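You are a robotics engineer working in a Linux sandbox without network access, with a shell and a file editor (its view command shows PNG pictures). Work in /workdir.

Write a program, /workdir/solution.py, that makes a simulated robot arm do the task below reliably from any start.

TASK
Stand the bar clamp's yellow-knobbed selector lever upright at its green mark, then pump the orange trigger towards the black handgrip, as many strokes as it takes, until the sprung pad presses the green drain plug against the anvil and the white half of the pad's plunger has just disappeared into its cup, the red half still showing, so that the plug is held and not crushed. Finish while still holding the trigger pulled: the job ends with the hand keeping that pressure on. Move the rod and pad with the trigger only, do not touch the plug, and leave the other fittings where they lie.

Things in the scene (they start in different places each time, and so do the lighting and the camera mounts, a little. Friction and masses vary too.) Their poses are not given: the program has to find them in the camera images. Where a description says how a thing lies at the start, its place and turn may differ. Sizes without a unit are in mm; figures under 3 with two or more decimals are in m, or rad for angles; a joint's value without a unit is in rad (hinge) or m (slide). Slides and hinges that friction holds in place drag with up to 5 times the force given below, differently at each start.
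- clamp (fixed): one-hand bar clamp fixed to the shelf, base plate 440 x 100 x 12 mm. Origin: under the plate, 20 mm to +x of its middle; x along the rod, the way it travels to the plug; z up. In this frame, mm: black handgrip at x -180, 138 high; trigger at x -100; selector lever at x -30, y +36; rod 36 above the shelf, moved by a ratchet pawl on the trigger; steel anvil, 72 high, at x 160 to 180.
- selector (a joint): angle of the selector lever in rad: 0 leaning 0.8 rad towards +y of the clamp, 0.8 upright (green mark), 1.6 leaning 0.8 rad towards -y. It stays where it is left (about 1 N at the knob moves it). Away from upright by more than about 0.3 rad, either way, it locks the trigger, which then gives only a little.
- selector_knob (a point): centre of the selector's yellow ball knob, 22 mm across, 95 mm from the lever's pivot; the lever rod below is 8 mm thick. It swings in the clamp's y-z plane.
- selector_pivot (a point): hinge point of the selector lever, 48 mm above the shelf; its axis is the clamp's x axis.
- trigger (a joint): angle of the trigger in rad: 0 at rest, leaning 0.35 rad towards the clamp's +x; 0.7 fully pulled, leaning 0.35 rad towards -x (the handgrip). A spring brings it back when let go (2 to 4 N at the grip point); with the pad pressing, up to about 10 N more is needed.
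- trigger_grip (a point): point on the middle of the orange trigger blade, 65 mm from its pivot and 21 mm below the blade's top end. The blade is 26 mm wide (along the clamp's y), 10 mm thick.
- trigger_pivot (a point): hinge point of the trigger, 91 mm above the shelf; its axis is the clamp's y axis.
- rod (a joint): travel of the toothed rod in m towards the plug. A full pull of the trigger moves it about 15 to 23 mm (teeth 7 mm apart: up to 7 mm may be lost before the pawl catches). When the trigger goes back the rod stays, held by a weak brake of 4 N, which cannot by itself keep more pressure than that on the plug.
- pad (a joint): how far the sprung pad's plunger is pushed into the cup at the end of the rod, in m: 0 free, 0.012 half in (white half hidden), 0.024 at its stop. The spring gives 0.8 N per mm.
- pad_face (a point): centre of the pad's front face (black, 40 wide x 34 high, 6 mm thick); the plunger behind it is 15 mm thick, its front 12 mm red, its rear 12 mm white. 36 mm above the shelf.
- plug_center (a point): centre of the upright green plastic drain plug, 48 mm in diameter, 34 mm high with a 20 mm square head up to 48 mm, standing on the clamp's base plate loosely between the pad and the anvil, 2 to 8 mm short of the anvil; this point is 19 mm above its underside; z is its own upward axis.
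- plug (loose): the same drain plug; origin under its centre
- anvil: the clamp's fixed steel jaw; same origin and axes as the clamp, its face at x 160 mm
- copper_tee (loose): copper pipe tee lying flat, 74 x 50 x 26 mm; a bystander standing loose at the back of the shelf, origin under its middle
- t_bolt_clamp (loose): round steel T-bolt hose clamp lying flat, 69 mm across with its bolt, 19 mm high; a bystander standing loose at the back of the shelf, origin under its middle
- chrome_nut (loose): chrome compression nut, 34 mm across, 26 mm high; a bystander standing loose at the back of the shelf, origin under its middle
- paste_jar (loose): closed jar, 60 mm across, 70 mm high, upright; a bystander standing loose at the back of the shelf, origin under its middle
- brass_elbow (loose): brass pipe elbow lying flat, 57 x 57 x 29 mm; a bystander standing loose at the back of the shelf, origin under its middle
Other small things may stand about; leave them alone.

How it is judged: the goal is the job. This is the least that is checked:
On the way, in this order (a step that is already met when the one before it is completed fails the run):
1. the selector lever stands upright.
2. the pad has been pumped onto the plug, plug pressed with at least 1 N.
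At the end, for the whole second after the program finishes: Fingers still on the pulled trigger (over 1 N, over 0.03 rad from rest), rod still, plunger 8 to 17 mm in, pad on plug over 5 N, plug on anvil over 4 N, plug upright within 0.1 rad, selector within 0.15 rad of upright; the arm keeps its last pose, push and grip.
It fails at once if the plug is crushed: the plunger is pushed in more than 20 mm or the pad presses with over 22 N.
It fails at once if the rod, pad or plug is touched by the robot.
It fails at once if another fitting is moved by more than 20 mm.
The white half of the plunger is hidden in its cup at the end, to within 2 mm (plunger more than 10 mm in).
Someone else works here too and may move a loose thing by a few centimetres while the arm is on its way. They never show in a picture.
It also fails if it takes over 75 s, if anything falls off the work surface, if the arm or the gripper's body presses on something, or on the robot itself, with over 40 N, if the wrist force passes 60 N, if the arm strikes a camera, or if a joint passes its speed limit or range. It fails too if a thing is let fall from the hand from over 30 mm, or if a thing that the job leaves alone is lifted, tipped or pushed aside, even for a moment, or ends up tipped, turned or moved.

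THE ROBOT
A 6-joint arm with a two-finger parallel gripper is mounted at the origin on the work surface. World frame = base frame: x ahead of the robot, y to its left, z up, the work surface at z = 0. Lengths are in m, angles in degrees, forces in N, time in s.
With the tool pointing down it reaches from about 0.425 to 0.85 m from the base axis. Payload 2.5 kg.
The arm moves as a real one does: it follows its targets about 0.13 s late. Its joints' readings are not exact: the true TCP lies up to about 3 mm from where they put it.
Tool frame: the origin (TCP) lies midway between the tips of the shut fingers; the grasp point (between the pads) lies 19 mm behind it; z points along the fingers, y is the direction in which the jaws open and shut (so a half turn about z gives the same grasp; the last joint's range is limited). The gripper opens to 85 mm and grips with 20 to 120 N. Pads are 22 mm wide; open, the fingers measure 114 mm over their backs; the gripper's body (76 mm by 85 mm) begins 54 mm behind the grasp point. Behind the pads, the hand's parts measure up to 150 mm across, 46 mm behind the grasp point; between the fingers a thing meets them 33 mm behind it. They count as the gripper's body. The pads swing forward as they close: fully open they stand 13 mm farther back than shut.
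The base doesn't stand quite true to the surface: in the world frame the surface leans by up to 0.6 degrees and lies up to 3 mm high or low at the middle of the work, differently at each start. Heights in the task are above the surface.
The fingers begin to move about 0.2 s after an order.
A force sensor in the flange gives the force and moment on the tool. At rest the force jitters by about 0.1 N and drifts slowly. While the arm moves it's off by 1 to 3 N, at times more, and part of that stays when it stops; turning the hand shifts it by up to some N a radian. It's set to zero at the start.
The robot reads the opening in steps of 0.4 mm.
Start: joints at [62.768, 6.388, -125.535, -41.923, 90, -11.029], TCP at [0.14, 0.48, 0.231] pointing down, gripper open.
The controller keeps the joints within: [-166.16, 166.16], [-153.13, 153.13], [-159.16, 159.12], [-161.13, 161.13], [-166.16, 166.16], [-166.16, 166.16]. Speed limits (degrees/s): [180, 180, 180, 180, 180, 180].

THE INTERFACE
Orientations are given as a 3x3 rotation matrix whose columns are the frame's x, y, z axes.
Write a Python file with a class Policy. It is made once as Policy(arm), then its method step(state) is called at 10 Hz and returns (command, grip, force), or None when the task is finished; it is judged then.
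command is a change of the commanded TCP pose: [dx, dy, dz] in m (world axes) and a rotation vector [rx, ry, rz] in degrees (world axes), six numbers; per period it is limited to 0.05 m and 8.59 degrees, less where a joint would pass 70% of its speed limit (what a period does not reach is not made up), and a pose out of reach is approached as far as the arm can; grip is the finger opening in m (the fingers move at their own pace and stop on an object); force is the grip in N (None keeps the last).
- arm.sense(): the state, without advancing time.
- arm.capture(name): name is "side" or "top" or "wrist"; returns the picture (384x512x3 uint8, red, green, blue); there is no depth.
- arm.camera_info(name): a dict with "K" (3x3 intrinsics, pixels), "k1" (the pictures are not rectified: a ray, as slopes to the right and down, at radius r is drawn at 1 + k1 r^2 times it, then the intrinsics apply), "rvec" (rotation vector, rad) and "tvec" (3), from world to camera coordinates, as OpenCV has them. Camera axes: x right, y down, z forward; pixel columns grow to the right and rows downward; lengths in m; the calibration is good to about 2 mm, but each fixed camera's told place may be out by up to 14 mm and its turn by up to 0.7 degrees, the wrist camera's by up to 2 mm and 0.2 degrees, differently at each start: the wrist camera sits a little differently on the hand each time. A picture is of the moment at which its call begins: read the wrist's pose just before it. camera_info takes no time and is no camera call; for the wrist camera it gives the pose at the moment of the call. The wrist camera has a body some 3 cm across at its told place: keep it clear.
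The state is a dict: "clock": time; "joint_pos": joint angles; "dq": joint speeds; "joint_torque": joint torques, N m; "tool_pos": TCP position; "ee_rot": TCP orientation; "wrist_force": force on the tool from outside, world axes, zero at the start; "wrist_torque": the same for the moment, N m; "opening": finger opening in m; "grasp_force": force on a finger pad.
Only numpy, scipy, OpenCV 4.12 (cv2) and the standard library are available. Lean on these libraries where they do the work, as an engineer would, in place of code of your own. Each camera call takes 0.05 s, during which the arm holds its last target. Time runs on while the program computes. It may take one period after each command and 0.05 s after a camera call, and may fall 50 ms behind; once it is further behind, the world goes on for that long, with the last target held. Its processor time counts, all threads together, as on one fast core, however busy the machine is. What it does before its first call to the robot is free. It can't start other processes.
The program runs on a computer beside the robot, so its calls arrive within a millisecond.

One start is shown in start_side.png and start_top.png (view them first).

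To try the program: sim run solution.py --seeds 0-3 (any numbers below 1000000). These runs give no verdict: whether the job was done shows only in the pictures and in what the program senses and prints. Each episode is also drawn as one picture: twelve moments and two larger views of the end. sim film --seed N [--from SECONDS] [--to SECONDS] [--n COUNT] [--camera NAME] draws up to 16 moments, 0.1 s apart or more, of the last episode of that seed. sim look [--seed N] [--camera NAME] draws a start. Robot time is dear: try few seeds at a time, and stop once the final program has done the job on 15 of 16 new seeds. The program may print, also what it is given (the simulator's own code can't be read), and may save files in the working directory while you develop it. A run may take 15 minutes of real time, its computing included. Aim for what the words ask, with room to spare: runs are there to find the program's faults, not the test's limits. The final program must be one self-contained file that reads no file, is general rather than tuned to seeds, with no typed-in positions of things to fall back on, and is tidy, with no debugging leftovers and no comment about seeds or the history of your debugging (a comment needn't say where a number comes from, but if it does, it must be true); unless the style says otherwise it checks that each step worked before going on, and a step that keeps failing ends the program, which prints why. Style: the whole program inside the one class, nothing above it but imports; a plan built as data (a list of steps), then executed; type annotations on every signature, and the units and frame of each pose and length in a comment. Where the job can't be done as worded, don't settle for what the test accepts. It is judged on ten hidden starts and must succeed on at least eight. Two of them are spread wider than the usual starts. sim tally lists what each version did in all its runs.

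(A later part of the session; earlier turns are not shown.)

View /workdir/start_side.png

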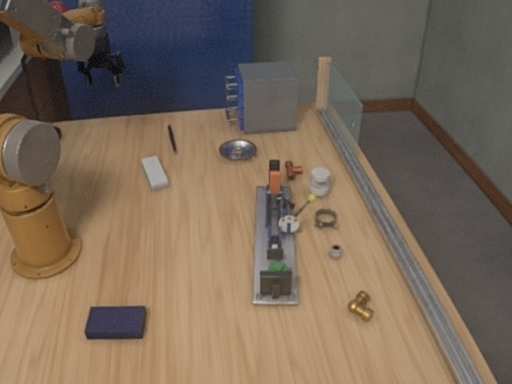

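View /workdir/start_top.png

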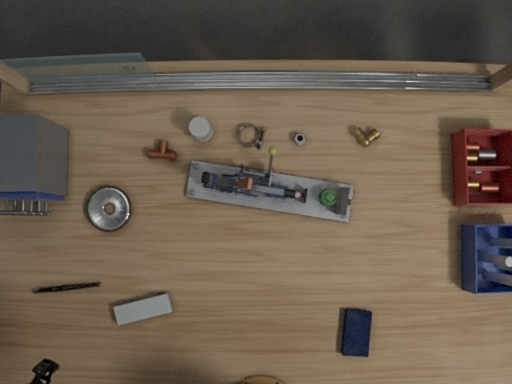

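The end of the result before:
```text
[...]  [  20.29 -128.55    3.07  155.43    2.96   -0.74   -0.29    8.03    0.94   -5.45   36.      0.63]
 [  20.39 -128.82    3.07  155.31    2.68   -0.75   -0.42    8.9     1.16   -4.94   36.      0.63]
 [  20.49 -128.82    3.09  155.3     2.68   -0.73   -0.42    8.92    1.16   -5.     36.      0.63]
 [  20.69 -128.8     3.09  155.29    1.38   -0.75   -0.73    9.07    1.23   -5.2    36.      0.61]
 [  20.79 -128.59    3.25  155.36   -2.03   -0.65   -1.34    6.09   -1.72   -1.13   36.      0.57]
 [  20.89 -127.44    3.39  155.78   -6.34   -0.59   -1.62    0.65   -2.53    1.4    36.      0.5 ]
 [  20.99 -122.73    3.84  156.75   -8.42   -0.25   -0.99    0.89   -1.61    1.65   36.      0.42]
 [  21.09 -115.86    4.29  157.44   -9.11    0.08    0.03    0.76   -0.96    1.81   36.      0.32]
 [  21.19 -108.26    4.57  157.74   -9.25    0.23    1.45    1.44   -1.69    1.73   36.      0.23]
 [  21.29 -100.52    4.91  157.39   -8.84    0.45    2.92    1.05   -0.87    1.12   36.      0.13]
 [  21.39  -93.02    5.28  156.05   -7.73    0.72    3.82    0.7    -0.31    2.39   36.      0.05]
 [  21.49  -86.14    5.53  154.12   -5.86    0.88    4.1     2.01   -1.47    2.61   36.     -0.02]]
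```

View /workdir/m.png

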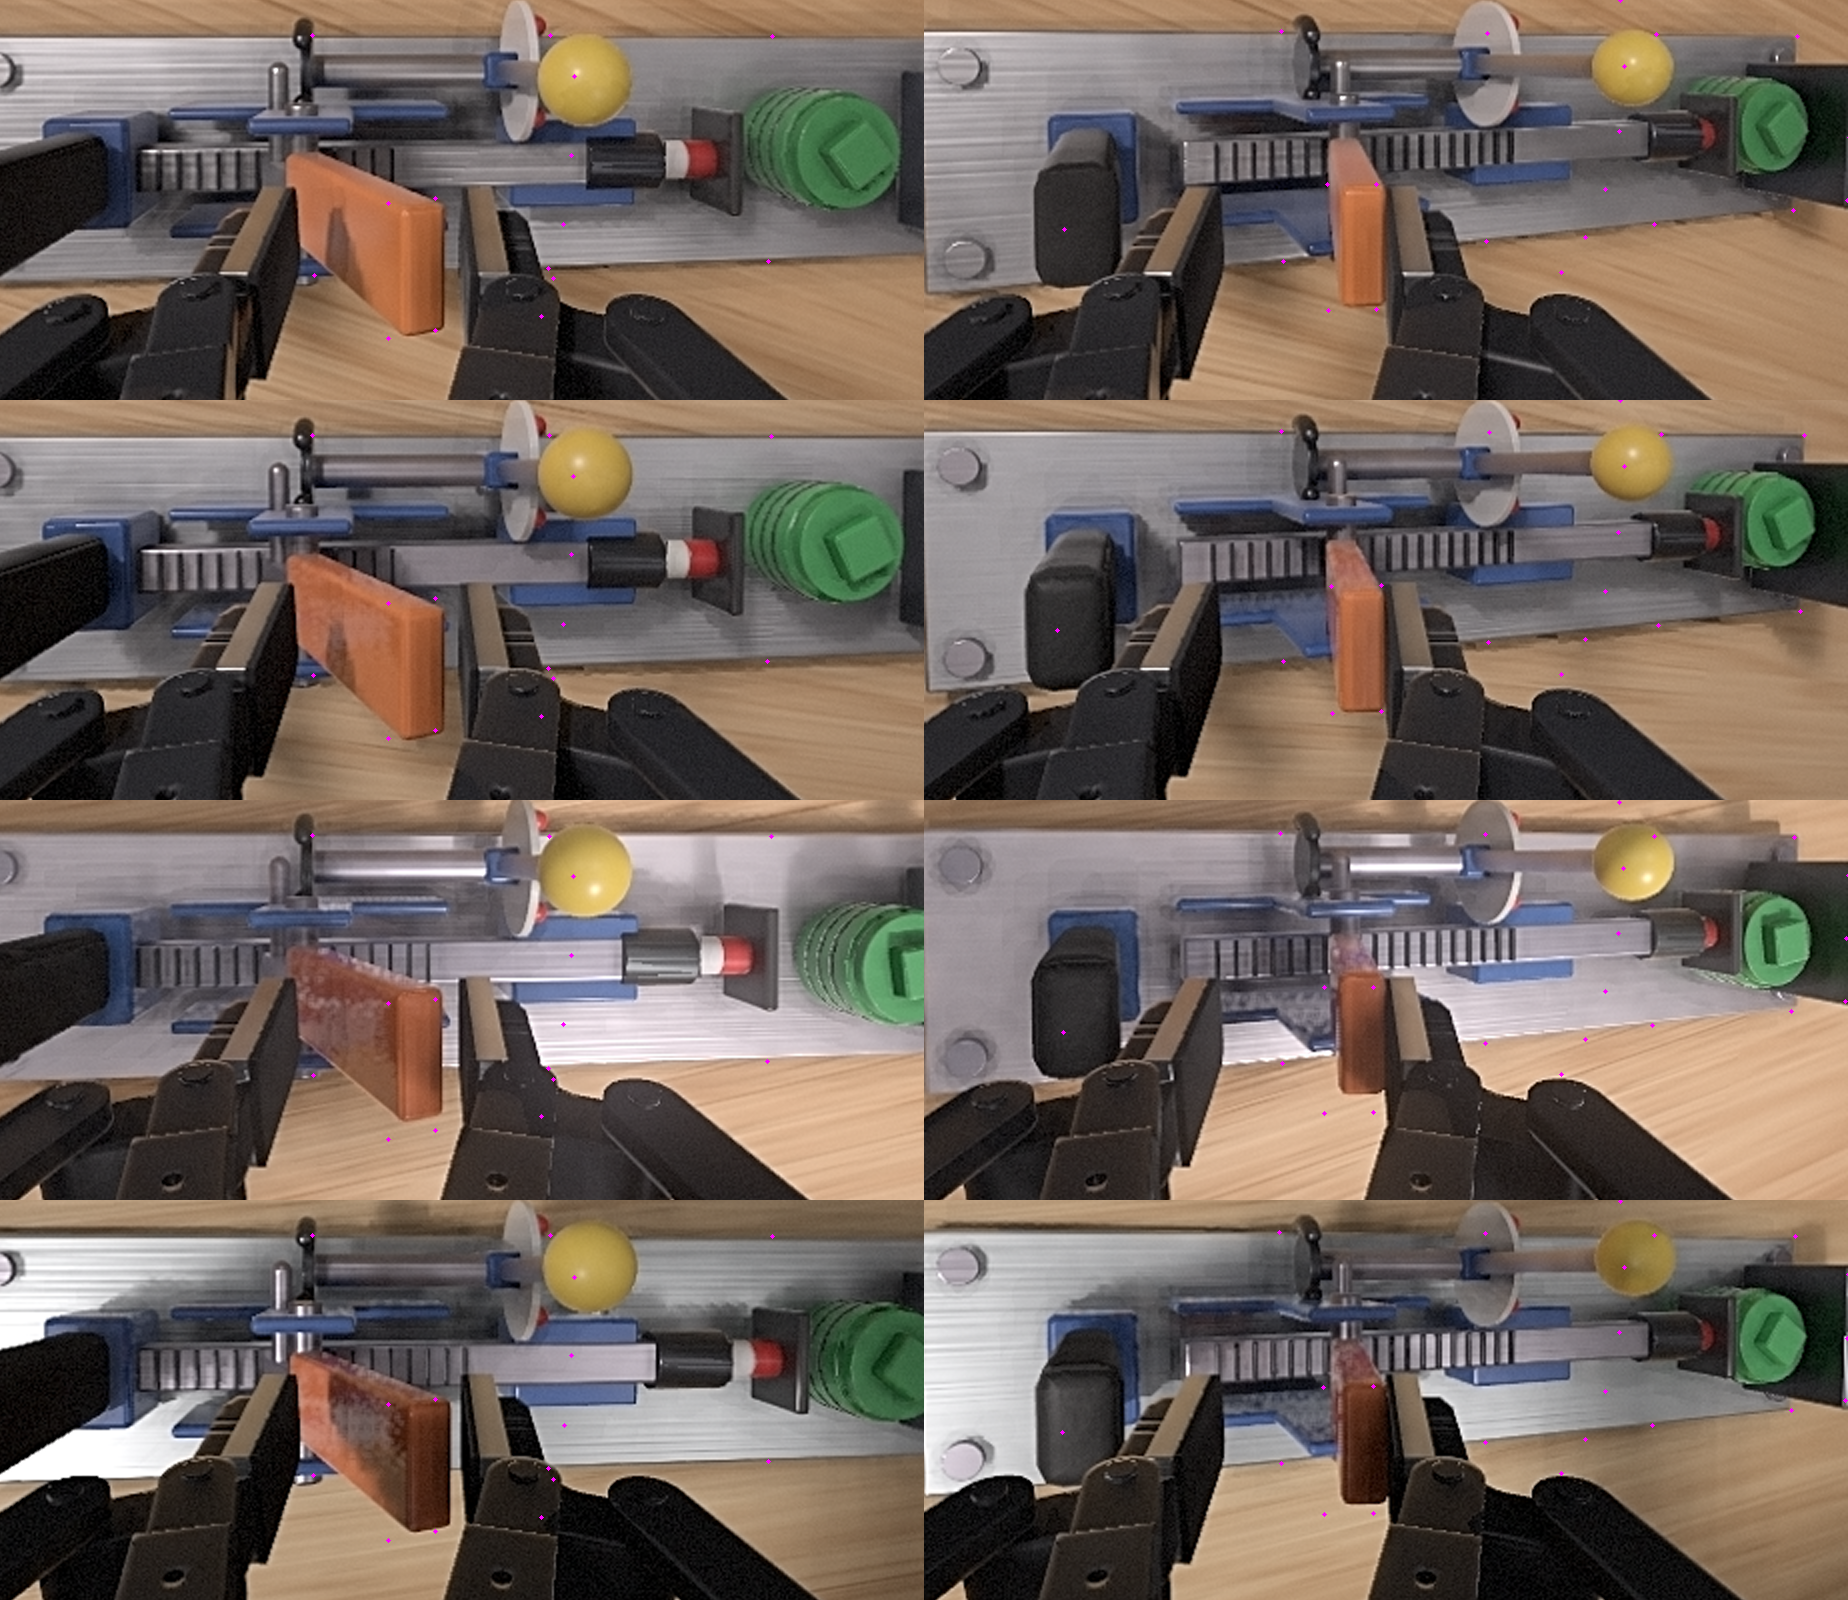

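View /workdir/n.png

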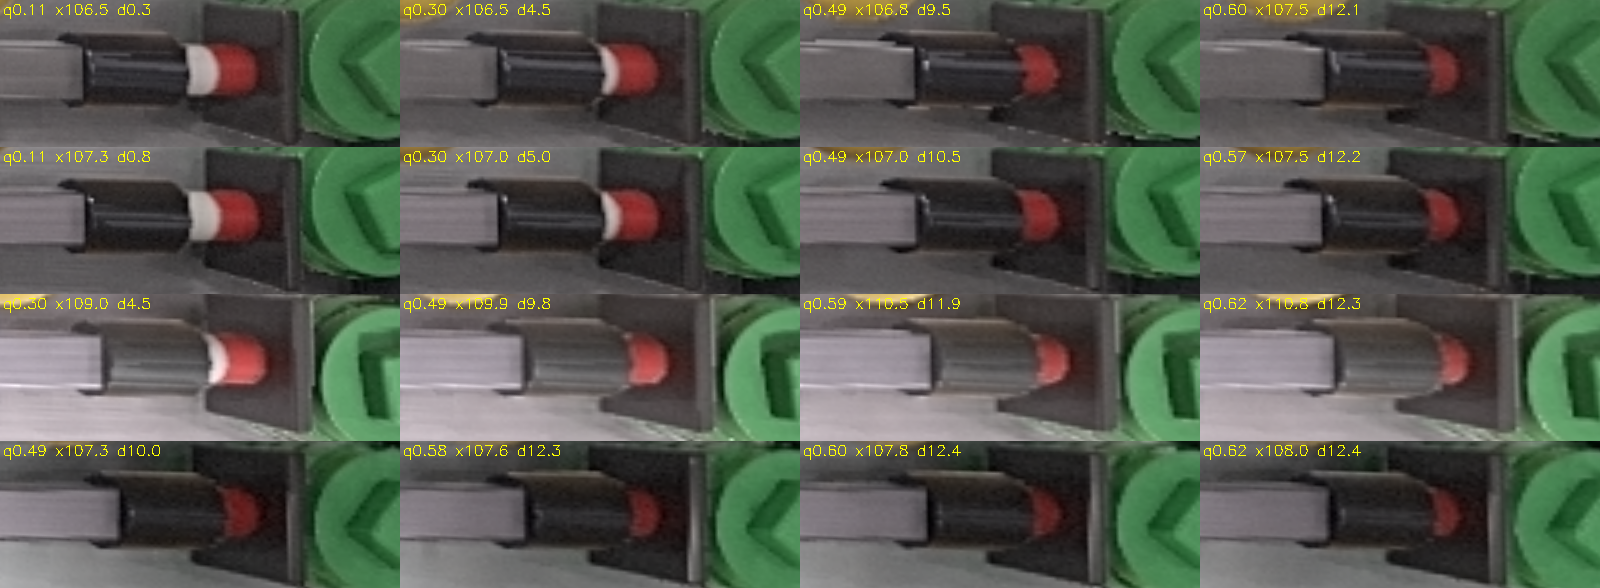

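```bash
cd /workdir; python3 - <<'E' && cat solution.py
from ed import Ed
e=Ed()
e.between('    def _stand_selector','    def _reach_trigger','''    def _stand_selector(self) -> Motion:
        """Looks down on the selector, pushes it upright if it leans, and looks again."""
        self.opening = self.KNOB_OPENING
        yield from self._move(self._above(self._knob_pose(0.0, 0.0)))
        yield from self._settle()
        lean = self._selector_lean(self._look("wrist"))
        if abs(lean) > self.UPRIGHT_WITHIN:
            yield from self._push_knob(lean)
            lean = self._selector_lean(self._look("wrist"))
        if abs(lean) > self.UPRIGHT_WITHIN:
            raise RuntimeError(f"it leans {lean:.2f} rad")

    def _push_knob(self, lean: float) -> Motion:
        """Straddles the knob, walks it upright from `lean` (rad) with one pad, and lifts off."""
        side = float(np.sign(lean))
        clearance = 0.10 * side  # rad: the pad starts and leaves this far from the knob

        def arc(share: float) -> Policy.Pose:
            return self._pose_to_world(self._knob_pose((lean + clearance) * (1 - share), side))

        start = self._knob_pose(lean + clearance, side)
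        yield from self._move(self._above(start))
        try:
            yield from self._move(start, 0.10, guarded=True)
            yield from self._follow(arc, 8 + int(20 * abs(lean)), guarded=True)
            yield from self._wait(3)
            yield from self._move(self._knob_pose(clearance, side), 0.05)
            yield from self._wait(1)
        except RuntimeError:
            yield from self._rise()
            raise
        yield from self._rise()

''')
e.rep('''            pad_x, red_x, cup_x = np.median([self._plunger_edges(self._look("wrist")) for _ in range(3)], axis=0)
''','''            edges = [self._plunger_edges(self._look("wrist")) for _ in range(3)]
            pad_x, red_x, cup_x = np.median(edges, axis=0)  # m, clamp frame
''')
e.rep('''2 * self.BAND_LENGTH) > 0.004:''','''2 * self.BAND_LENGTH) > 0.005:  # m''')
e.between('            first_x, first_depth','    def _confirm_hold','''            first_x, first_depth = pad_x, depth = self._gauge()  # m; x in the clamp frame
            # A last stroke must carry the rod some way, so that the trigger ends well off its rest.
            goal = np.clip(depth + self.LAST_ADVANCE, self.DEPTH_GOAL, self.DEPTH_GOAL + self.LAST_ADVANCE / 2)
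            while self.trigger < self.PULLED and depth < goal - self.DEPTH_SLACK:
                if pad_x > self.SEATED_X + self.SEATED_WITHIN:
                    raise RuntimeError("the pad has not met the plug")
                # Rod travel, m, that cannot take the plunger past the goal even with the pawl engaged.
                free_run = max(0.0, self.SEATED_X - self.SEATED_WITHIN / 2 - pad_x)
                travel = free_run + min(goal - depth, self.MAX_SQUEEZE)
                yield from self._turn_trigger(min(self.trigger + travel / self.ROD_PER_RAD, self.PULLED))
                pad_x, depth = self._gauge()
            if depth >= self.DEPTH_GOAL - 2 * self.DEPTH_SLACK:
                yield from self._confirm_hold()
                return
            advanced = (pad_x - first_x) + (depth - first_depth) > 0.002  # m of rod travel
            idle_strokes = 0 if advanced else idle_strokes + 1
            if idle_strokes == 2:
                raise RuntimeError("the rod does not advance")
        raise RuntimeError("too many strokes")

''')
e.rep('abs(pad_x - self.SEATED_X) > 0.012:','abs(pad_x - self.SEATED_X) > self.SEATED_WITHIN:')
e.rep('if pull < 1.5:','if pull < 1.5:  # N')
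e.rep('''    MAX_SQUEEZE =''','''    SEATED_WITHIN = 0.012        # m the pad may seem to be from its seat
    LAST_ADVANCE = 0.002         # m the last stroke should at least move the rod
    MAX_SQUEEZE =''')
e.rep('''        yield from self._follow(lambda share: self._between(start, goal, share),
                                self._periods(start, goal, speed), guarded)''','''        yield from self._follow(partial(self._between, start, goal), self._periods(start, goal, speed), guarded)''')
e.rep('from typing','from functools import partial\nfrom typing')
e.rep('''        ends = []
        for heading in (yaw, yaw - np.pi):''','''        placings, greens = [], []
        for heading in (yaw, yaw - np.pi):''')
e.rep('''            ends.append((np.mean(green > 1.1 * np.maximum(red, blue) + 2), self.clamp))
        share, self.clamp = max(ends, key=lambda end: end[0])
        if share < 0.02:
            raise RuntimeError("no green plug on the base plate")
''','''            placings.append(self.clamp)
            greens.append(np.mean(green > 1.1 * np.maximum(red, blue) + 2))
        if max(greens) < 0.02:
            raise RuntimeError("no green plug on the base plate")
        self.clamp = placings[np.argmax(greens)]
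''')
e.rep('# world, in reach','# m, world frame')
e.rep('''np.arange(-52, 53) * cell] * 2)''','''np.arange(-52, 53) * cell] * 2)  # m from the plate's middle, world axes''')
e.rep('(beyond < 0.020)','(beyond < 0.020)  # m')
e.rep('''axis=-1)  # clamp frame''','''axis=-1)  # m, clamp frame''')
e.rep('''transpose(1, 0, 2)  # clamp frame''','''transpose(1, 0, 2)  # m, clamp frame''')
e.rep('''start, goal = self.target, self._pose_to_world(self._survey_pose())''','''start, goal = self.target, self._pose_to_world(self._survey_pose())  # world frame''')
e.rep('goal[0]) > 0.03:','goal[0]) > 0.03:  # m')
e.rep('shift > 0.080:','shift > 0.080:  # m, world frame')
e.rep('if shift < 0.005 and support > 0.25:','if shift < 0.005 and support > 0.25:  # m; share of an edge')
e.rep('self.target[0]) > 0.004:','self.target[0]) > 0.004:  # m')
e.rep('if hidden > 0.003:','if hidden > 0.003:  # m')
e.rep('used)) < 0.002)','used)) < 0.002)  # m')
e.rep('''        across = side * (self.KNOB_OPENING / 2 - self.KNOB_RADIUS)
        return self._knob_centre(lean) + turn.apply([0.0, across, 0.012 + 0.010 * abs(lean)]), turn''','''        across = side * (self.KNOB_OPENING / 2 - self.KNOB_RADIUS)
        offset = [0.0, across, 0.012 + 0.010 * abs(lean)]  # knob's centre to TCP, m, tool frame
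        return self._knob_centre(lean) + turn.apply(offset), turn''')
e.rep('''        from_base = np.linalg.norm(self._to_world(np.array([-0.200, 0.0, 0.0]))[:2])
        sideways = np.interp(from_base, [0.38, 0.43], [0.13, 0.26])''','''        under_wrist = np.array([-0.200, 0.0, 0.0])  # m, clamp frame
        from_base = np.linalg.norm(self._to_world(under_wrist)[:2])
        sideways = np.interp(from_base, [0.38, 0.43], [0.13, 0.26])  # m from the base axis to rad''')
e.rep('''        return edge + turn.apply([0.0, -self.TRIGGER_OPENING / 2, 0.018 - 0.005 * angle]), turn''','''        offset = [0.0, -self.TRIGGER_OPENING / 2, 0.018 - 0.005 * angle]  # edge to TCP, m, tool frame
        return edge + turn.apply(offset), turn''')
e.rep('''        xs, offsets = np.arange(-0.060, 0.135, pitch), np.arange(-0.014, 0.0141, 0.001)
''','''        # A strip along the rod, m, clamp frame, touching the plunger on the camera's side.
        xs, offsets = np.arange(-0.060, 0.135, pitch), np.arange(-0.014, 0.0141, 0.001)
''')
e.rep('exposed = front - xs - self.CUP_LENGTH','exposed = front - xs - self.CUP_LENGTH  # m of plunger outside a cup whose back is at xs')
e.rep('''        arc = self._to_world(np.array([self._knob_centre(lean) for lean in leans]))''','''        arc = self._to_world(np.array([self._knob_centre(lean) for lean in leans]))  # m, world frame''')
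e.save()
E
cat > stress.py <<'E'

B2=Policy
class Policy(B2):
    done=False
    def _trigger_pose(s,a):
        c=s.clamp; s.clamp=np.array([.3,0,0,-1.57]); r=super()._trigger_pose(a); s.clamp=c; return r
    def _stand_selector(s):
        if not s.done:
            s.done=True
            yield from super()._stand_selector()
            yield from s._move(s._knob_pose(.1,1),.1)
            yield from s._follow(lambda t:s._pose_to_world(s._knob_pose(.1-.85*t,1)),25,True)
            yield from s._wait(3)
            yield from s._move(s._knob_pose(-.65,1),.05)
            yield from s._rise()
        yield from super()._stand_selector()
E
cat solution.py tail.py stress.py > dev.py && sim run dev.py --seeds 7
```

```text
from functools import partial
from typing import Any, Callable, Iterator, Optional

import cv2
import numpy as np
from scipy.ndimage import gaussian_filter1d
from scipy.optimize import least_squares
from scipy.spatial.transform import Rotation


class Policy:
    """Stands the bar clamp's selector upright, then pumps its trigger until the plug is held.

    Lengths are in m, angles in rad, forces in N and times in s. Frames:
      world: the robot's base frame.
      clamp: origin under the base plate, x along the rod towards the plug, z up.
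      tool:  origin at the TCP, z along the fingers, y along the jaws' travel.
    """

    Pose = tuple[np.ndarray, Rotation]  # TCP position (m) and orientation; frame given where used
    View = tuple[np.ndarray, dict]      # RGB picture and the camera_info of its moment
    Motion = Iterator[np.ndarray]       # one command per period: shift (m), turn (degrees), world axes

    # The clamp: m and rad, clamp frame.
    PLATE_CENTRE = np.array([-0.020, 0.0, 0.012])  # middle of the plate's top face
    PLATE_HALF = np.array([0.220, 0.050])          # half its length and width
    SELECTOR_PIVOT = np.array([-0.030, 0.036, 0.048])
    SELECTOR_LENGTH = 0.095
    KNOB_RADIUS = 0.011
    TRIGGER_PIVOT = np.array([-0.100, 0.0, 0.091])
    TRIGGER_LENGTH = 0.086       # pivot to the blade's top end
    TRIGGER_THICKNESS = 0.010
    TRIGGER_REST_LEAN = 0.35     # towards +x
    ROD_HEIGHT = 0.036
    ROD_PER_RAD = 0.034          # most rod travel per rad of trigger
    PLUNGER_RADIUS = 0.0075
    CUP_RADIUS = 0.011
    CUP_LENGTH = 0.030
    BAND_LENGTH = 0.012          # each of the plunger's two halves
    SEATED_X = 0.106             # x of the pad's back when it holds the plug on the anvil

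    # The work.
    SURVEY_POINT = np.array([0.065, -0.035, 0.360])  # TCP, m, clamp frame: both plate ends in view
    CLEAR_HEIGHT = 0.215         # TCP z, m, clamp frame: above every part of the clamp
    KNOB_OPENING = 0.046         # m
    TRIGGER_OPENING = 0.036      # m
    GRIP_FORCE = 20.0            # N
    UPRIGHT_WITHIN = 0.06        # rad of selector lean
    RELEASED = -0.08             # rad of trigger: the finger stands just clear of the blade
    PULLED = 0.63                # rad of trigger: short of its hard stop
    DEPTH_GOAL = 0.0130          # m of plunger in the cup
    DEPTH_SLACK = 0.0005         # m short of the goal that counts as there
    DEPTH_RANGE = (0.0115, 0.0160)  # m, accepted while holding
    SEATED_WITHIN = 0.012        # m the pad may seem to be from its seat
    LAST_ADVANCE = 0.002         # m the last stroke should at least move the rod
    MAX_SQUEEZE = 0.0065         # m the plunger may go in between two looks
    MAX_STROKES = 10
    FORCE_LIMIT = 28.0           # N of change in wrist force during a move that may touch
    TIME_LIMIT = 72.0            # s

    def __init__(self, arm: Any) -> None:
        self.arm = arm
        self.state = arm.sense()
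        self.target = self._tcp()             # commanded TCP pose, world frame
        self.opening = self.KNOB_OPENING      # commanded finger opening, m
        self.clamp = np.zeros(4)              # x, y, z (m) and yaw (rad) of the clamp, world frame
        self.trigger = self.RELEASED          # trigger angle the finger is commanded to, rad
        self.free_span = 0.0                  # cup's back to pad's back with the pad free, m
        self.free_band = 0.0                  # length the whole red band seems to have, m
        self.free_force = np.zeros(3)         # wrist force with the trigger released, N, world axes
        plan = [  # (name, action, attempts)
            ("find the clamp", self._find_clamp, 3),
            ("go to the clamp", self._go_to_clamp, 2),
            ("survey the clamp", self._survey_clamp, 4),
            ("stand the selector upright", self._stand_selector, 4),
            ("put a finger before the trigger", self._reach_trigger, 2),
            ("pump the pad onto the plug and hold it", self._pump, 2),
        ]
        self.commands = self._execute(plan)

    def step(self, state: dict) -> Optional[tuple[np.ndarray, float, float]]:
        self.state = state
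        if state["clock"] > self.TIME_LIMIT:
            print("Stopped: out of time.")
            return None
        command = next(self.commands, None)
        return None if command is None else (command, self.opening, self.GRIP_FORCE)

    def _execute(self, plan: list[tuple[str, Callable[[], Motion], int]]) -> Motion:
        """Runs the steps in order; a step raises RuntimeError when its own check fails."""
        for name, action, attempts in plan:
            for attempt in range(1, attempts + 1):
                try:
                    yield from action()
                    break
                except RuntimeError as fault:
                    reason = str(fault)
                    print(f"Attempt {attempt} to {name}: {reason}.")
                    yield from self._wait(1)
            else:
                print(f"Stopped: could not {name}: {reason}.")
                return

    # ---------------------------------------------------------------- steps

    def _find_clamp(self) -> Motion:
        """Places the clamp roughly: a grey rectangle on wood, with the green plug at its +x end."""
        yield from self._wait(1)
        view = self._look("top")
        cell = 0.005  # m
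        x, y = np.meshgrid(np.arange(0.25, 0.95, cell), np.arange(-0.5, 0.5, cell))  # m, world frame
        grid = np.stack([x, y, np.full_like(x, self.PLATE_CENTRE[2])], axis=-1)
        wood = np.clip(self._woodiness(self._sample(view, grid)) / 0.10, 0, 1)
        u, v = np.meshgrid(*[np.arange(-52, 53) * cell] * 2)  # m from the plate's middle, world axes
        matches = []
        for yaw in np.radians(np.arange(0, 180, 3)):
            beyond = np.maximum(np.abs(u * np.cos(yaw) + v * np.sin(yaw)) - self.PLATE_HALF[0],
                                np.abs(v * np.cos(yaw) - u * np.sin(yaw)) - self.PLATE_HALF[1])
            plate, rim = beyond < 0, (beyond >= 0) & (beyond < 0.020)  # m
            kernel = (rim / rim.sum() - plate / plate.sum()).astype(np.float32)
            _, score, _, (column, row) = cv2.minMaxLoc(cv2.filter2D(wood, -1, kernel))
            matches.append((score, yaw, row, column))
        score, yaw, row, column = max(matches)
        if score < 0.3:
            raise RuntimeError("no base plate in the top picture")

        u, v = np.meshgrid(np.arange(0.06, 0.18, cell), np.arange(-0.04, 0.04, cell))
        plug_zone = np.stack([u, v, np.full_like(u, self.ROD_HEIGHT)], axis=-1)  # m, clamp frame
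        placings, greens = [], []
        for heading in (yaw, yaw - np.pi):
            origin = grid[row, column] - Rotation.from_euler("z", heading).apply(self.PLATE_CENTRE)
            self.clamp = np.append(origin, heading)
            red, green, blue = self._sample(view, self._to_world(plug_zone)).T
            placings.append(self.clamp)
            greens.append(np.mean(green > 1.1 * np.maximum(red, blue) + 2))
        if max(greens) < 0.02:
            raise RuntimeError("no green plug on the base plate")
        self.clamp = placings[np.argmax(greens)]

    def _go_to_clamp(self) -> Motion:
        """Swings about the base axis to the survey pose."""
        start, goal = self.target, self._pose_to_world(self._survey_pose())  # world frame
        ends = [complex(*pose[0][:2]) for pose in (start, goal)]  # x + iy, m, world frame

        def swing(share: float) -> Policy.Pose:
            position, turn = self._between(start, goal, share)
            flat = ends[0] * (ends[1] / ends[0]) ** share
            return np.array([flat.real, flat.imag, position[2]]), turn

        yield from self._follow(swing, self._periods(start, goal, 0.30))
        yield from self._wait(6)
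        self.target = self._tcp()  # at rest and touching nothing, the arm is at its target
        if np.linalg.norm(self.target[0] - goal[0]) > 0.03:  # m
            raise RuntimeError("the arm did not get there")

    def _survey_clamp(self) -> Motion:
        """Places the clamp closely from the wrist camera, looking again once centred on it."""
        for _ in range(3):
            yield from self._move(self._survey_pose())
            yield from self._settle()
            clamp, support = self._fit_plate(self._look("wrist"))
            shift = np.linalg.norm(clamp[:3] - self.clamp[:3])
            if abs(clamp[2]) > 0.030 or shift > 0.080:  # m, world frame
                raise RuntimeError("the outline found is not the base plate's")
            self.clamp = clamp
            if shift < 0.005 and support > 0.25:  # m; share of an edge
                return
        raise RuntimeError("the plate's outline does not repeat from look to look")

    def _stand_selector(self) -> Motion:
        """Looks down on the selector, pushes it upright if it leans, and looks again."""
        self.opening = self.KNOB_OPENING
        yield from self._move(self._above(self._knob_pose(0.0, 0.0)))
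        yield from self._settle()
        lean = self._selector_lean(self._look("wrist"))
        if abs(lean) > self.UPRIGHT_WITHIN:
            yield from self._push_knob(lean)
            lean = self._selector_lean(self._look("wrist"))
        if abs(lean) > self.UPRIGHT_WITHIN:
            raise RuntimeError(f"it leans {lean:.2f} rad")

    def _push_knob(self, lean: float) -> Motion:
        """Straddles the knob, walks it upright from `lean` (rad) with one pad, and lifts off."""
        side = float(np.sign(lean))
        clearance = 0.10 * side  # rad: the pad starts and leaves this far from the knob

        def arc(share: float) -> Policy.Pose:
            return self._pose_to_world(self._knob_pose((lean + clearance) * (1 - share), side))

        start = self._knob_pose(lean + clearance, side)
        yield from self._move(self._above(start))
        try:
            yield from self._move(start, 0.10, guarded=True)
            yield from self._follow(arc, 8 + int(20 * abs(lean)), guarded=True)
            yield from self._wait(3)
            yield from self._move(self._knob_pose(clearance, side), 0.05)
            yield from self._wait(1)
        except RuntimeError:
            yield from self._rise()
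            raise
        yield from self._rise()

    def _reach_trigger(self) -> Motion:
        """Straddles the trigger's top end and measures the plunger while the pad is free."""
        self.opening = self.TRIGGER_OPENING
        pose = self._trigger_pose(self.RELEASED)
        yield from self._move(self._above(pose))
        yield from self._wait(2)
        try:
            yield from self._move(pose, 0.06, guarded=True)
            yield from self._settle()
            edges = [self._plunger_edges(self._look("wrist")) for _ in range(3)]
            pad_x, red_x, cup_x = np.median(edges, axis=0)  # m, clamp frame
            self.free_span, self.free_band = float(pad_x - cup_x), float(pad_x - red_x)
            if abs(self.free_span - self.CUP_LENGTH - 2 * self.BAND_LENGTH) > 0.005:  # m
                raise RuntimeError(f"cup and plunger seem {self.free_span * 1000:.1f} mm long")
        except RuntimeError:
            yield from self._rise()
            raise

    def _pump(self) -> Motion:
        """Strokes the trigger until the plunger is at its depth, and stays there."""
        idle_strokes = 0
        for _ in range(self.MAX_STROKES):
            yield from self._turn_trigger(self.RELEASED)
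            self.free_force = np.array(self.state["wrist_force"])
            first_x, first_depth = pad_x, depth = self._gauge()  # m; x in the clamp frame
            # A last stroke must carry the rod some way, so that the trigger ends well off its rest.
            goal = np.clip(depth + self.LAST_ADVANCE, self.DEPTH_GOAL, self.DEPTH_GOAL + self.LAST_ADVANCE / 2)
            while self.trigger < self.PULLED and depth < goal - self.DEPTH_SLACK:
                if pad_x > self.SEATED_X + self.SEATED_WITHIN:
                    raise RuntimeError("the pad has not met the plug")
                # Rod travel, m, that cannot take the plunger past the goal even with the pawl engaged.
                free_run = max(0.0, self.SEATED_X - self.SEATED_WITHIN / 2 - pad_x)
                travel = free_run + min(goal - depth, self.MAX_SQUEEZE)
                yield from self._turn_trigger(min(self.trigger + travel / self.ROD_PER_RAD, self.PULLED))
                pad_x, depth = self._gauge()
            if depth >= self.DEPTH_GOAL - 2 * self.DEPTH_SLACK:
                yield from self._confirm_hold()
                return
            advanced = (pad_x - first_x) + (depth - first_depth) > 0.002  # m of rod travel
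            idle_strokes = 0 if advanced else idle_strokes + 1
            if idle_strokes == 2:
                raise RuntimeError("the rod does not advance")
        raise RuntimeError("too many strokes")

    def _confirm_hold(self) -> Motion:
        """Checks that the plunger stays at its depth with the finger loaded."""
        yield from self._wait(5)
        pad_x, depth = self._gauge()
        pull = float(np.linalg.norm(self.state["wrist_force"] - self.free_force))
        if not self.DEPTH_RANGE[0] <= depth <= self.DEPTH_RANGE[1]:
            raise RuntimeError(f"the plunger is {depth * 1000:.1f} mm in")
        if abs(pad_x - self.SEATED_X) > self.SEATED_WITHIN:
            raise RuntimeError("the pad is not where it would hold the plug on the anvil")
        if pull < 1.5:  # N
            raise RuntimeError("the finger feels no trigger")
        print(f"Holding: plunger {depth * 1000:.1f} mm in, trigger at {self.trigger:.2f} rad, pull {pull:.1f} N.")

    # ---------------------------------------------------------------- hand poses (m, clamp frame)

    def _survey_pose(self) -> Pose:
        """Pointing down with the jaws along the rod, which then runs across the picture."""
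        return self.SURVEY_POINT, Rotation.from_euler("ZX", [np.pi / 2, np.pi])

    def _knob_centre(self, lean: float) -> np.ndarray:
        """Centre of the knob with the selector leaning by `lean` (rad) towards +y."""
        return self.SELECTOR_PIVOT + self.SELECTOR_LENGTH * np.array([0.0, np.sin(lean), np.cos(lean)])

    def _knob_pose(self, lean: float, side: float) -> Pose:
        """One pad on the knob, from its +y (side 1) or -y (side -1) side; side 0 centres the hand.

        The hand leans away from the trigger and a little with the lever. The pad slides up the
        knob as the lever rises, so that friction lifts the lever and cannot jam it.
        """
        turn = Rotation.from_euler("XYX", [-0.25 * lean, 0.15, np.pi])
        across = side * (self.KNOB_OPENING / 2 - self.KNOB_RADIUS)
        offset = [0.0, across, 0.012 + 0.010 * abs(lean)]  # knob's centre to TCP, m, tool frame
        return self._knob_centre(lean) + turn.apply(offset), turn

    def _trigger_pose(self, angle: float) -> Pose:
        """The +x pad on the blade's top front edge, with the trigger at `angle` (rad).

        The hand leans back to bring the plunger into view, and sideways so that the camera looks
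        past the knob: less so when the wrist, over the handgrip, would come too near the base for
        the elbow. The pad slides up the edge as it pulls, so that friction helps it.
        """
        blade = Rotation.from_euler("y", self.TRIGGER_REST_LEAN - angle)
        edge = self.TRIGGER_PIVOT + blade.apply([self.TRIGGER_THICKNESS / 2, 0.0, self.TRIGGER_LENGTH])
        under_wrist = np.array([-0.200, 0.0, 0.0])  # m, clamp frame
        from_base = np.linalg.norm(self._to_world(under_wrist)[:2])
        sideways = np.interp(from_base, [0.38, 0.43], [0.13, 0.26])  # m from the base axis to rad
        turn = Rotation.from_euler("YX", [-0.12 - 0.32 * angle, sideways]) * self._survey_pose()[1]
        offset = [0.0, -self.TRIGGER_OPENING / 2, 0.018 - 0.005 * angle]  # edge to TCP, m, tool frame
        return edge + turn.apply(offset), turn

    def _above(self, pose: Pose) -> Pose:
        """The same pose lifted clear of the clamp."""
        return np.append(pose[0][:2], self.CLEAR_HEIGHT), pose[1]

    # ---------------------------------------------------------------- frames

    def _tcp(self) -> Pose:
        """Measured TCP pose, world frame."""
        return np.array(self.state["tool_pos"]), Rotation.from_matrix(self.state["ee_rot"])

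    def _to_world(self, points: np.ndarray) -> np.ndarray:
        """Points (..., 3) in m, from the clamp frame to the world frame."""
        return points @ Rotation.from_euler("z", self.clamp[3]).as_matrix().T + self.clamp[:3]

    def _to_clamp(self, points: np.ndarray) -> np.ndarray:
        """Points (..., 3) in m, from the world frame to the clamp frame."""
        return (points - self.clamp[:3]) @ Rotation.from_euler("z", self.clamp[3]).as_matrix()

    def _pose_to_world(self, pose: Pose) -> Pose:
        """A pose from the clamp frame to the world frame."""
        return self._to_world(pose[0]), Rotation.from_euler("z", self.clamp[3]) * pose[1]

    # ---------------------------------------------------------------- motion

    @staticmethod
    def _between(start: Pose, goal: Pose, share: float) -> Pose:
        """The pose `share` of the way from start to goal, in their common frame."""
        turn = Rotation.from_rotvec((goal[1] * start[1].inv()).as_rotvec() * share)
        return start[0] + (goal[0] - start[0]) * share, turn * start[1]

    @staticmethod
    def _periods(start: Pose, goal: Pose, speed: float) -> int:
        """Periods of 0.1 s that a move needs at a mean `speed` (m/s) and at most 0.8 rad/s."""
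        seconds = max(np.linalg.norm(goal[0] - start[0]) / speed, (goal[1] * start[1].inv()).magnitude() / 0.8)
        return 2 + int(seconds / 0.1)

    def _follow(self, path: Callable[[float], Pose], periods: int, guarded: bool = False) -> Motion:
        """Eases along path(0..1), world frame; if guarded, backs up and fails on a large force."""
        force = np.array(self.state["wrist_force"])
        trail = [self.target]
        for share in np.linspace(0, 1, periods + 1)[1:]:
            trail.append(path(share * share * (3 - 2 * share)))
            yield self._command(trail[-1])
            if guarded and np.linalg.norm(self.state["wrist_force"] - force) > self.FORCE_LIMIT:
                yield self._command(trail[max(0, len(trail) - 4)])
                raise RuntimeError("the hand met too much force")

    def _command(self, pose: Pose) -> np.ndarray:
        """The command that makes `pose` (world frame) the target."""
        previous, self.target = self.target, pose
        return np.append(pose[0] - previous[0], (pose[1] * previous[1].inv()).as_rotvec(degrees=True))

    def _move(self, pose: Pose, speed: float = 0.15, guarded: bool = False) -> Motion:
        """Goes straight to `pose` (clamp frame) at a mean `speed` (m/s)."""
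        start, goal = self.target, self._pose_to_world(pose)
        yield from self._follow(partial(self._between, start, goal), self._periods(start, goal, speed), guarded)

    def _rise(self) -> Motion:
        """Lifts the hand straight up, clear of the clamp."""
        turn = Rotation.from_euler("z", -self.clamp[3]) * self.target[1]
        yield from self._move(self._above((self._to_clamp(self.target[0]), turn)))
        yield from self._settle()

    def _turn_trigger(self, angle: float) -> Motion:
        """Takes the finger along the trigger's arc to `angle` (rad) and lets the arm catch up."""
        start = self.trigger

        def arc(share: float) -> Policy.Pose:
            self.trigger = angle - (angle - start) * (1 - share)
            return self._pose_to_world(self._trigger_pose(self.trigger))

        rate = 0.04 if angle > start else 0.07  # rad per period
        yield from self._follow(arc, 1 + int(abs(angle - start) / rate), guarded=angle > start)
        yield from self._wait(3)

    def _settle(self) -> Motion:
        """Lets the arm come to rest and checks that it is at its target."""
        yield from self._wait(4)
        reached = self._tcp()
        if np.linalg.norm(reached[0] - self.target[0]) > 0.004:  # m
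            self.target = reached
            raise RuntimeError("the arm did not reach its target")

    @staticmethod
    def _wait(periods: int) -> Motion:
        for _ in range(periods):
            yield np.zeros(6)

    # ---------------------------------------------------------------- vision

    def _look(self, camera: str) -> View:
        info = self.arm.camera_info(camera)
        return self.arm.capture(camera).astype(np.float32), info

    @staticmethod
    def _eye(view: View) -> np.ndarray:
        """The camera's place, m, world frame."""
        return -Rotation.from_rotvec(view[1]["rvec"]).inv().apply(view[1]["tvec"])

    @staticmethod
    def _project(view: View, points: np.ndarray) -> np.ndarray:
        """Pixels (..., 2) of points (..., 3) in m, world frame."""
        info = view[1]
        pixels, _ = cv2.projectPoints(points.reshape(-1, 3), info["rvec"], info["tvec"], info["K"],
                                      np.array([info["k1"], 0.0, 0.0, 0.0]))
        return pixels.reshape(*points.shape[:-1], 2)

    def _sample(self, view: View, points: np.ndarray) -> np.ndarray:
        """Colours seen at a grid of points (rows, columns, 3) in m, world frame."""
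        pixels = self._project(view, points).astype(np.float32)
        return cv2.remap(view[0], pixels, None, cv2.INTER_LINEAR, borderMode=cv2.BORDER_REPLICATE)

    @staticmethod
    def _woodiness(colours: np.ndarray) -> np.ndarray:
        """High on the wooden shelf, lit or shaded; near zero on steel."""
        return (colours[..., 0] - colours[..., 2]) / (colours.sum(axis=-1) + 30)

    def _fit_plate(self, view: View) -> tuple[np.ndarray, float]:
        """The clamp's x, y, z (m) and yaw (rad), world frame, from the outline of its plate.

        Also returns the share of the outline confirmed on the least well seen of its four edges.
        """
        length, width = self.PLATE_HALF
        outline = [((x, side * width, 0), (0, side, 0)) for side in (-1, 1)
                   for x in np.linspace(-0.95, 0.95, 40) * length]
        outline += [((side * length, y, 0), (side, 0, 0)) for side in (-1, 1)
                    for y in np.linspace(-0.92, 0.92, 24) * width]
        points, normals = np.array(outline).transpose(1, 0, 2)  # m, clamp frame
        points = points + self.PLATE_CENTRE
        eye, clamp = self._eye(view), self.clamp

        def misses(guess: np.ndarray, rays: np.ndarray, used: np.ndarray) -> np.ndarray:
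            """How far outside the outline each used ray meets the plate's top face, m."""
            hits = eye + rays * ((guess[2] + self.PLATE_CENTRE[2] - eye[2]) / rays[:, 2:])
            local = Rotation.from_euler("z", -guess[3]).apply(hits - guess[:3])
            return np.sum((local - points) * normals, axis=1) * used

        for reach in (0.045, 0.012, 0.004):  # m searched to each side of the outline
            lines = points[:, None] + normals[:, None] * np.linspace(-reach, reach, 81)[:, None]
            lines = lines @ Rotation.from_euler("z", clamp[3]).as_matrix().T + clamp[:3]
            rise = gaussian_filter1d(self._woodiness(self._sample(view, lines)), 0.0015 * 40 / reach,
                                     order=1, mode="nearest")
            rays = lines[np.arange(len(lines)), rise.argmax(axis=1)] - eye
            used = rise.max(axis=1) > 0.5 * np.median(rise.max(axis=1))
            for scale in (reach / 4, 0.001):
                clamp = least_squares(misses, clamp, args=(rays, used), loss="cauchy", f_scale=scale).x
        fits = used & (np.abs(misses(clamp, rays, used)) < 0.002)  # m
        return clamp, float(min(fits[normals[:, axis] == side].mean() for axis in (0, 1) for side in (-1, 1)))

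    def _selector_lean(self, view: View) -> float:
        """The selector's lean towards +y, rad: where on its arc the knob's yellow is densest.

        Colours are judged against the wood that fills most of the picture, whatever the light.
        """
        red, green, blue = np.moveaxis(np.log(cv2.GaussianBlur(view[0], (0, 0), 1.0) + 5), -1, 0)
        warmth, richness = red - green, green - blue
        wood = (richness > 0.1) & (green > np.log(60))
        warmth, richness = warmth - np.median(warmth[wood]), richness - np.median(richness[wood])
        yellow = ((richness > 0.17) & (warmth > -0.30) & (warmth < 0.03)).astype(np.float32)
        leans = np.arange(-0.90, 0.90, 0.005)
        arc = self._to_world(np.array([self._knob_centre(lean) for lean in leans]))  # m, world frame
        radius = view[1]["K"][0, 0] * self.KNOB_RADIUS / np.linalg.norm(arc - self._eye(view), axis=1).mean()
        density = self._sample((cv2.GaussianBlur(yellow, (0, 0), 0.7 * radius), view[1]), arc[None])[0]
        if density.max() < 0.25:
            raise RuntimeError("the yellow knob is not seen")
        return float(leans[density.argmax()])

    def _plunger_edges(self, view: View) -> tuple[float, float, float]:
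        """x of the visible red band's front and rear ends and of the cup's back, m, clamp frame."""
        eye = self._to_clamp(self._eye(view))
        facing = np.array([0.0, eye[1], eye[2] - self.ROD_HEIGHT])
        facing /= np.linalg.norm(facing)
        pitch = 0.00025  # m
        # A strip along the rod, m, clamp frame, touching the plunger on the camera's side.
        xs, offsets = np.arange(-0.060, 0.135, pitch), np.arange(-0.014, 0.0141, 0.001)
        strip = (np.array([0.0, 0.0, self.ROD_HEIGHT]) + self.PLUNGER_RADIUS * facing
                 + xs[:, None] * [1.0, 0.0, 0.0] + offsets[:, None, None] * np.cross(facing, [1.0, 0.0, 0.0]))
        colours = self._sample(view, self._to_world(strip))
        redness = colours[..., 0] - colours[..., 1]
        _, strength, _, (column, row) = cv2.minMaxLoc(cv2.blur(redness, (17, 11)) * (xs > 0.005))
        if strength < 15:
            raise RuntimeError("the plunger's red band is not seen")
        across = redness[:, max(column - 8, 0):column + 9].mean(axis=1)
        row = int(round(np.flatnonzero(across > across[row] / 2).mean()))
        rows = slice(max(row - 3, 0), row + 4)
        profile = gaussian_filter1d(redness[rows].mean(axis=0), 2)
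        outside = np.flatnonzero(profile < 0.55 * profile[column] + 0.45 * np.median(profile))
        behind, ahead = outside[outside < column], outside[outside > column]
        if not len(behind) or not len(ahead):
            raise RuntimeError("the plunger's red band is not wholly in view")
        front, rear = xs[ahead[0]], xs[behind[-1] + 1]

        # The cup's back is the steepest fall from the bright rod to the dark cup; in blue the knob is dark too.
        slope = gaussian_filter1d(colours[rows, :, 2].mean(axis=0), 5, order=1)
        exposed = front - xs - self.CUP_LENGTH  # m of plunger outside a cup whose back is at xs
        possible = (exposed > 0.002) & (exposed < 2 * self.BAND_LENGTH + 0.005)
        return float(front), float(rear), float(xs[possible][slope[possible].argmin()])

    def _gauge(self) -> tuple[float, float]:
        """x of the pad's back (clamp frame) and the plunger's depth in its cup, both in m.

        The depth is how much nearer the cup has come to the pad. Once the cup's rim clearly hides
        some of the red band, the band gives a second reading, and the deeper of the two is taken.
        """
        views = [self._look("wrist") for _ in range(2)]
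        pad_x, red_x, cup_x = np.mean([self._plunger_edges(view) for view in views], axis=0)
        depth = self.free_span - (pad_x - cup_x)
        hidden = self.free_band - (pad_x - red_x)
        if hidden > 0.003:  # m
            eye = self._to_clamp(self._eye(views[0]))
            slant = (red_x - eye[0]) / np.hypot(eye[1], eye[2] - self.ROD_HEIGHT)
            depth = max(depth, self.BAND_LENGTH + hidden - (self.CUP_RADIUS - self.PLUNGER_RADIUS) * slant)
        return float(pad_x), float(depth)
seed 7: ran (44.97 s, 0.07 s of it while the program computed)
  peaks (forces smoothed over 0.04 s; joint_speed as a share of its limit): {'wrist_N': 13.11, 'joint_speed': 0.49}
  printed:
    3.6 plate (array([ 0.5077,  0.026 ,  0.0008, -1.7445]), 0.625) [ -4.1999   5.7292   0.8389 -16.64  ]
    4.3 plate (array([ 0.5077,  0.0261,  0.001 , -1.7443]), 0.6666666666666666) [-0.002   0.1098  0.1343  0.1943]
    6.8 lean 0.615
    12.5 lean 0.030
    18.9 lean -0.805
    25.1 lean 0.020
    29.8 q -0.08 x 72.5 d 0.3 F 0.0 | 32.0 q 0.63 x 93.3 d 0.8 F 9.5
    33.5 q -0.08 x 94.3 d 0.3 F 0.0 | 34.9 q 0.28 x 97.8 d 0.5 F 8.8 | 36.0 q 0.54 x 104.8 d 0.8 F 8.0 | 36.7 q 0.63 x 106.5 d 1.3 F 10.1
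    38.2 q -0.08 x 107.3 d 1.0 F 0.0 | 39.1 q 0.11 x 107.0 d 1.3 F 2.0 | 40.0 q 0.30 x 107.0 d 5.5 F 9.8 | 40.9 q 0.49 x 107.3 d 10.6 F 11.6 | 41.5 q 0.56 x 107.4 d 12.3 F 10.9 | 42.0 q 0.58 x 107.5 d 12.4 F 11.5 | 42.5 q 0.60 x 107.6 d 12.5 F 12.9 | 43.0 q 0.62 x 107.8 d 12.6 F 14.0 | 43.6 q 0.62 x 107.8 d 12.6 F 13.8 | Holding: plunger 12.6 mm in, trigger at 0.62 rad, pull 13.8 N.
    free 0.05275000000000005 jmin [ -17.  -11. -146. -113.   70.  -11.] jmax [ 63.  46. -98. -13.  99.  92.]
    d/r_5076_5260.pkl
seed 7 drawn, picture: /workdir/pics/film_16_7.png
1 run
```

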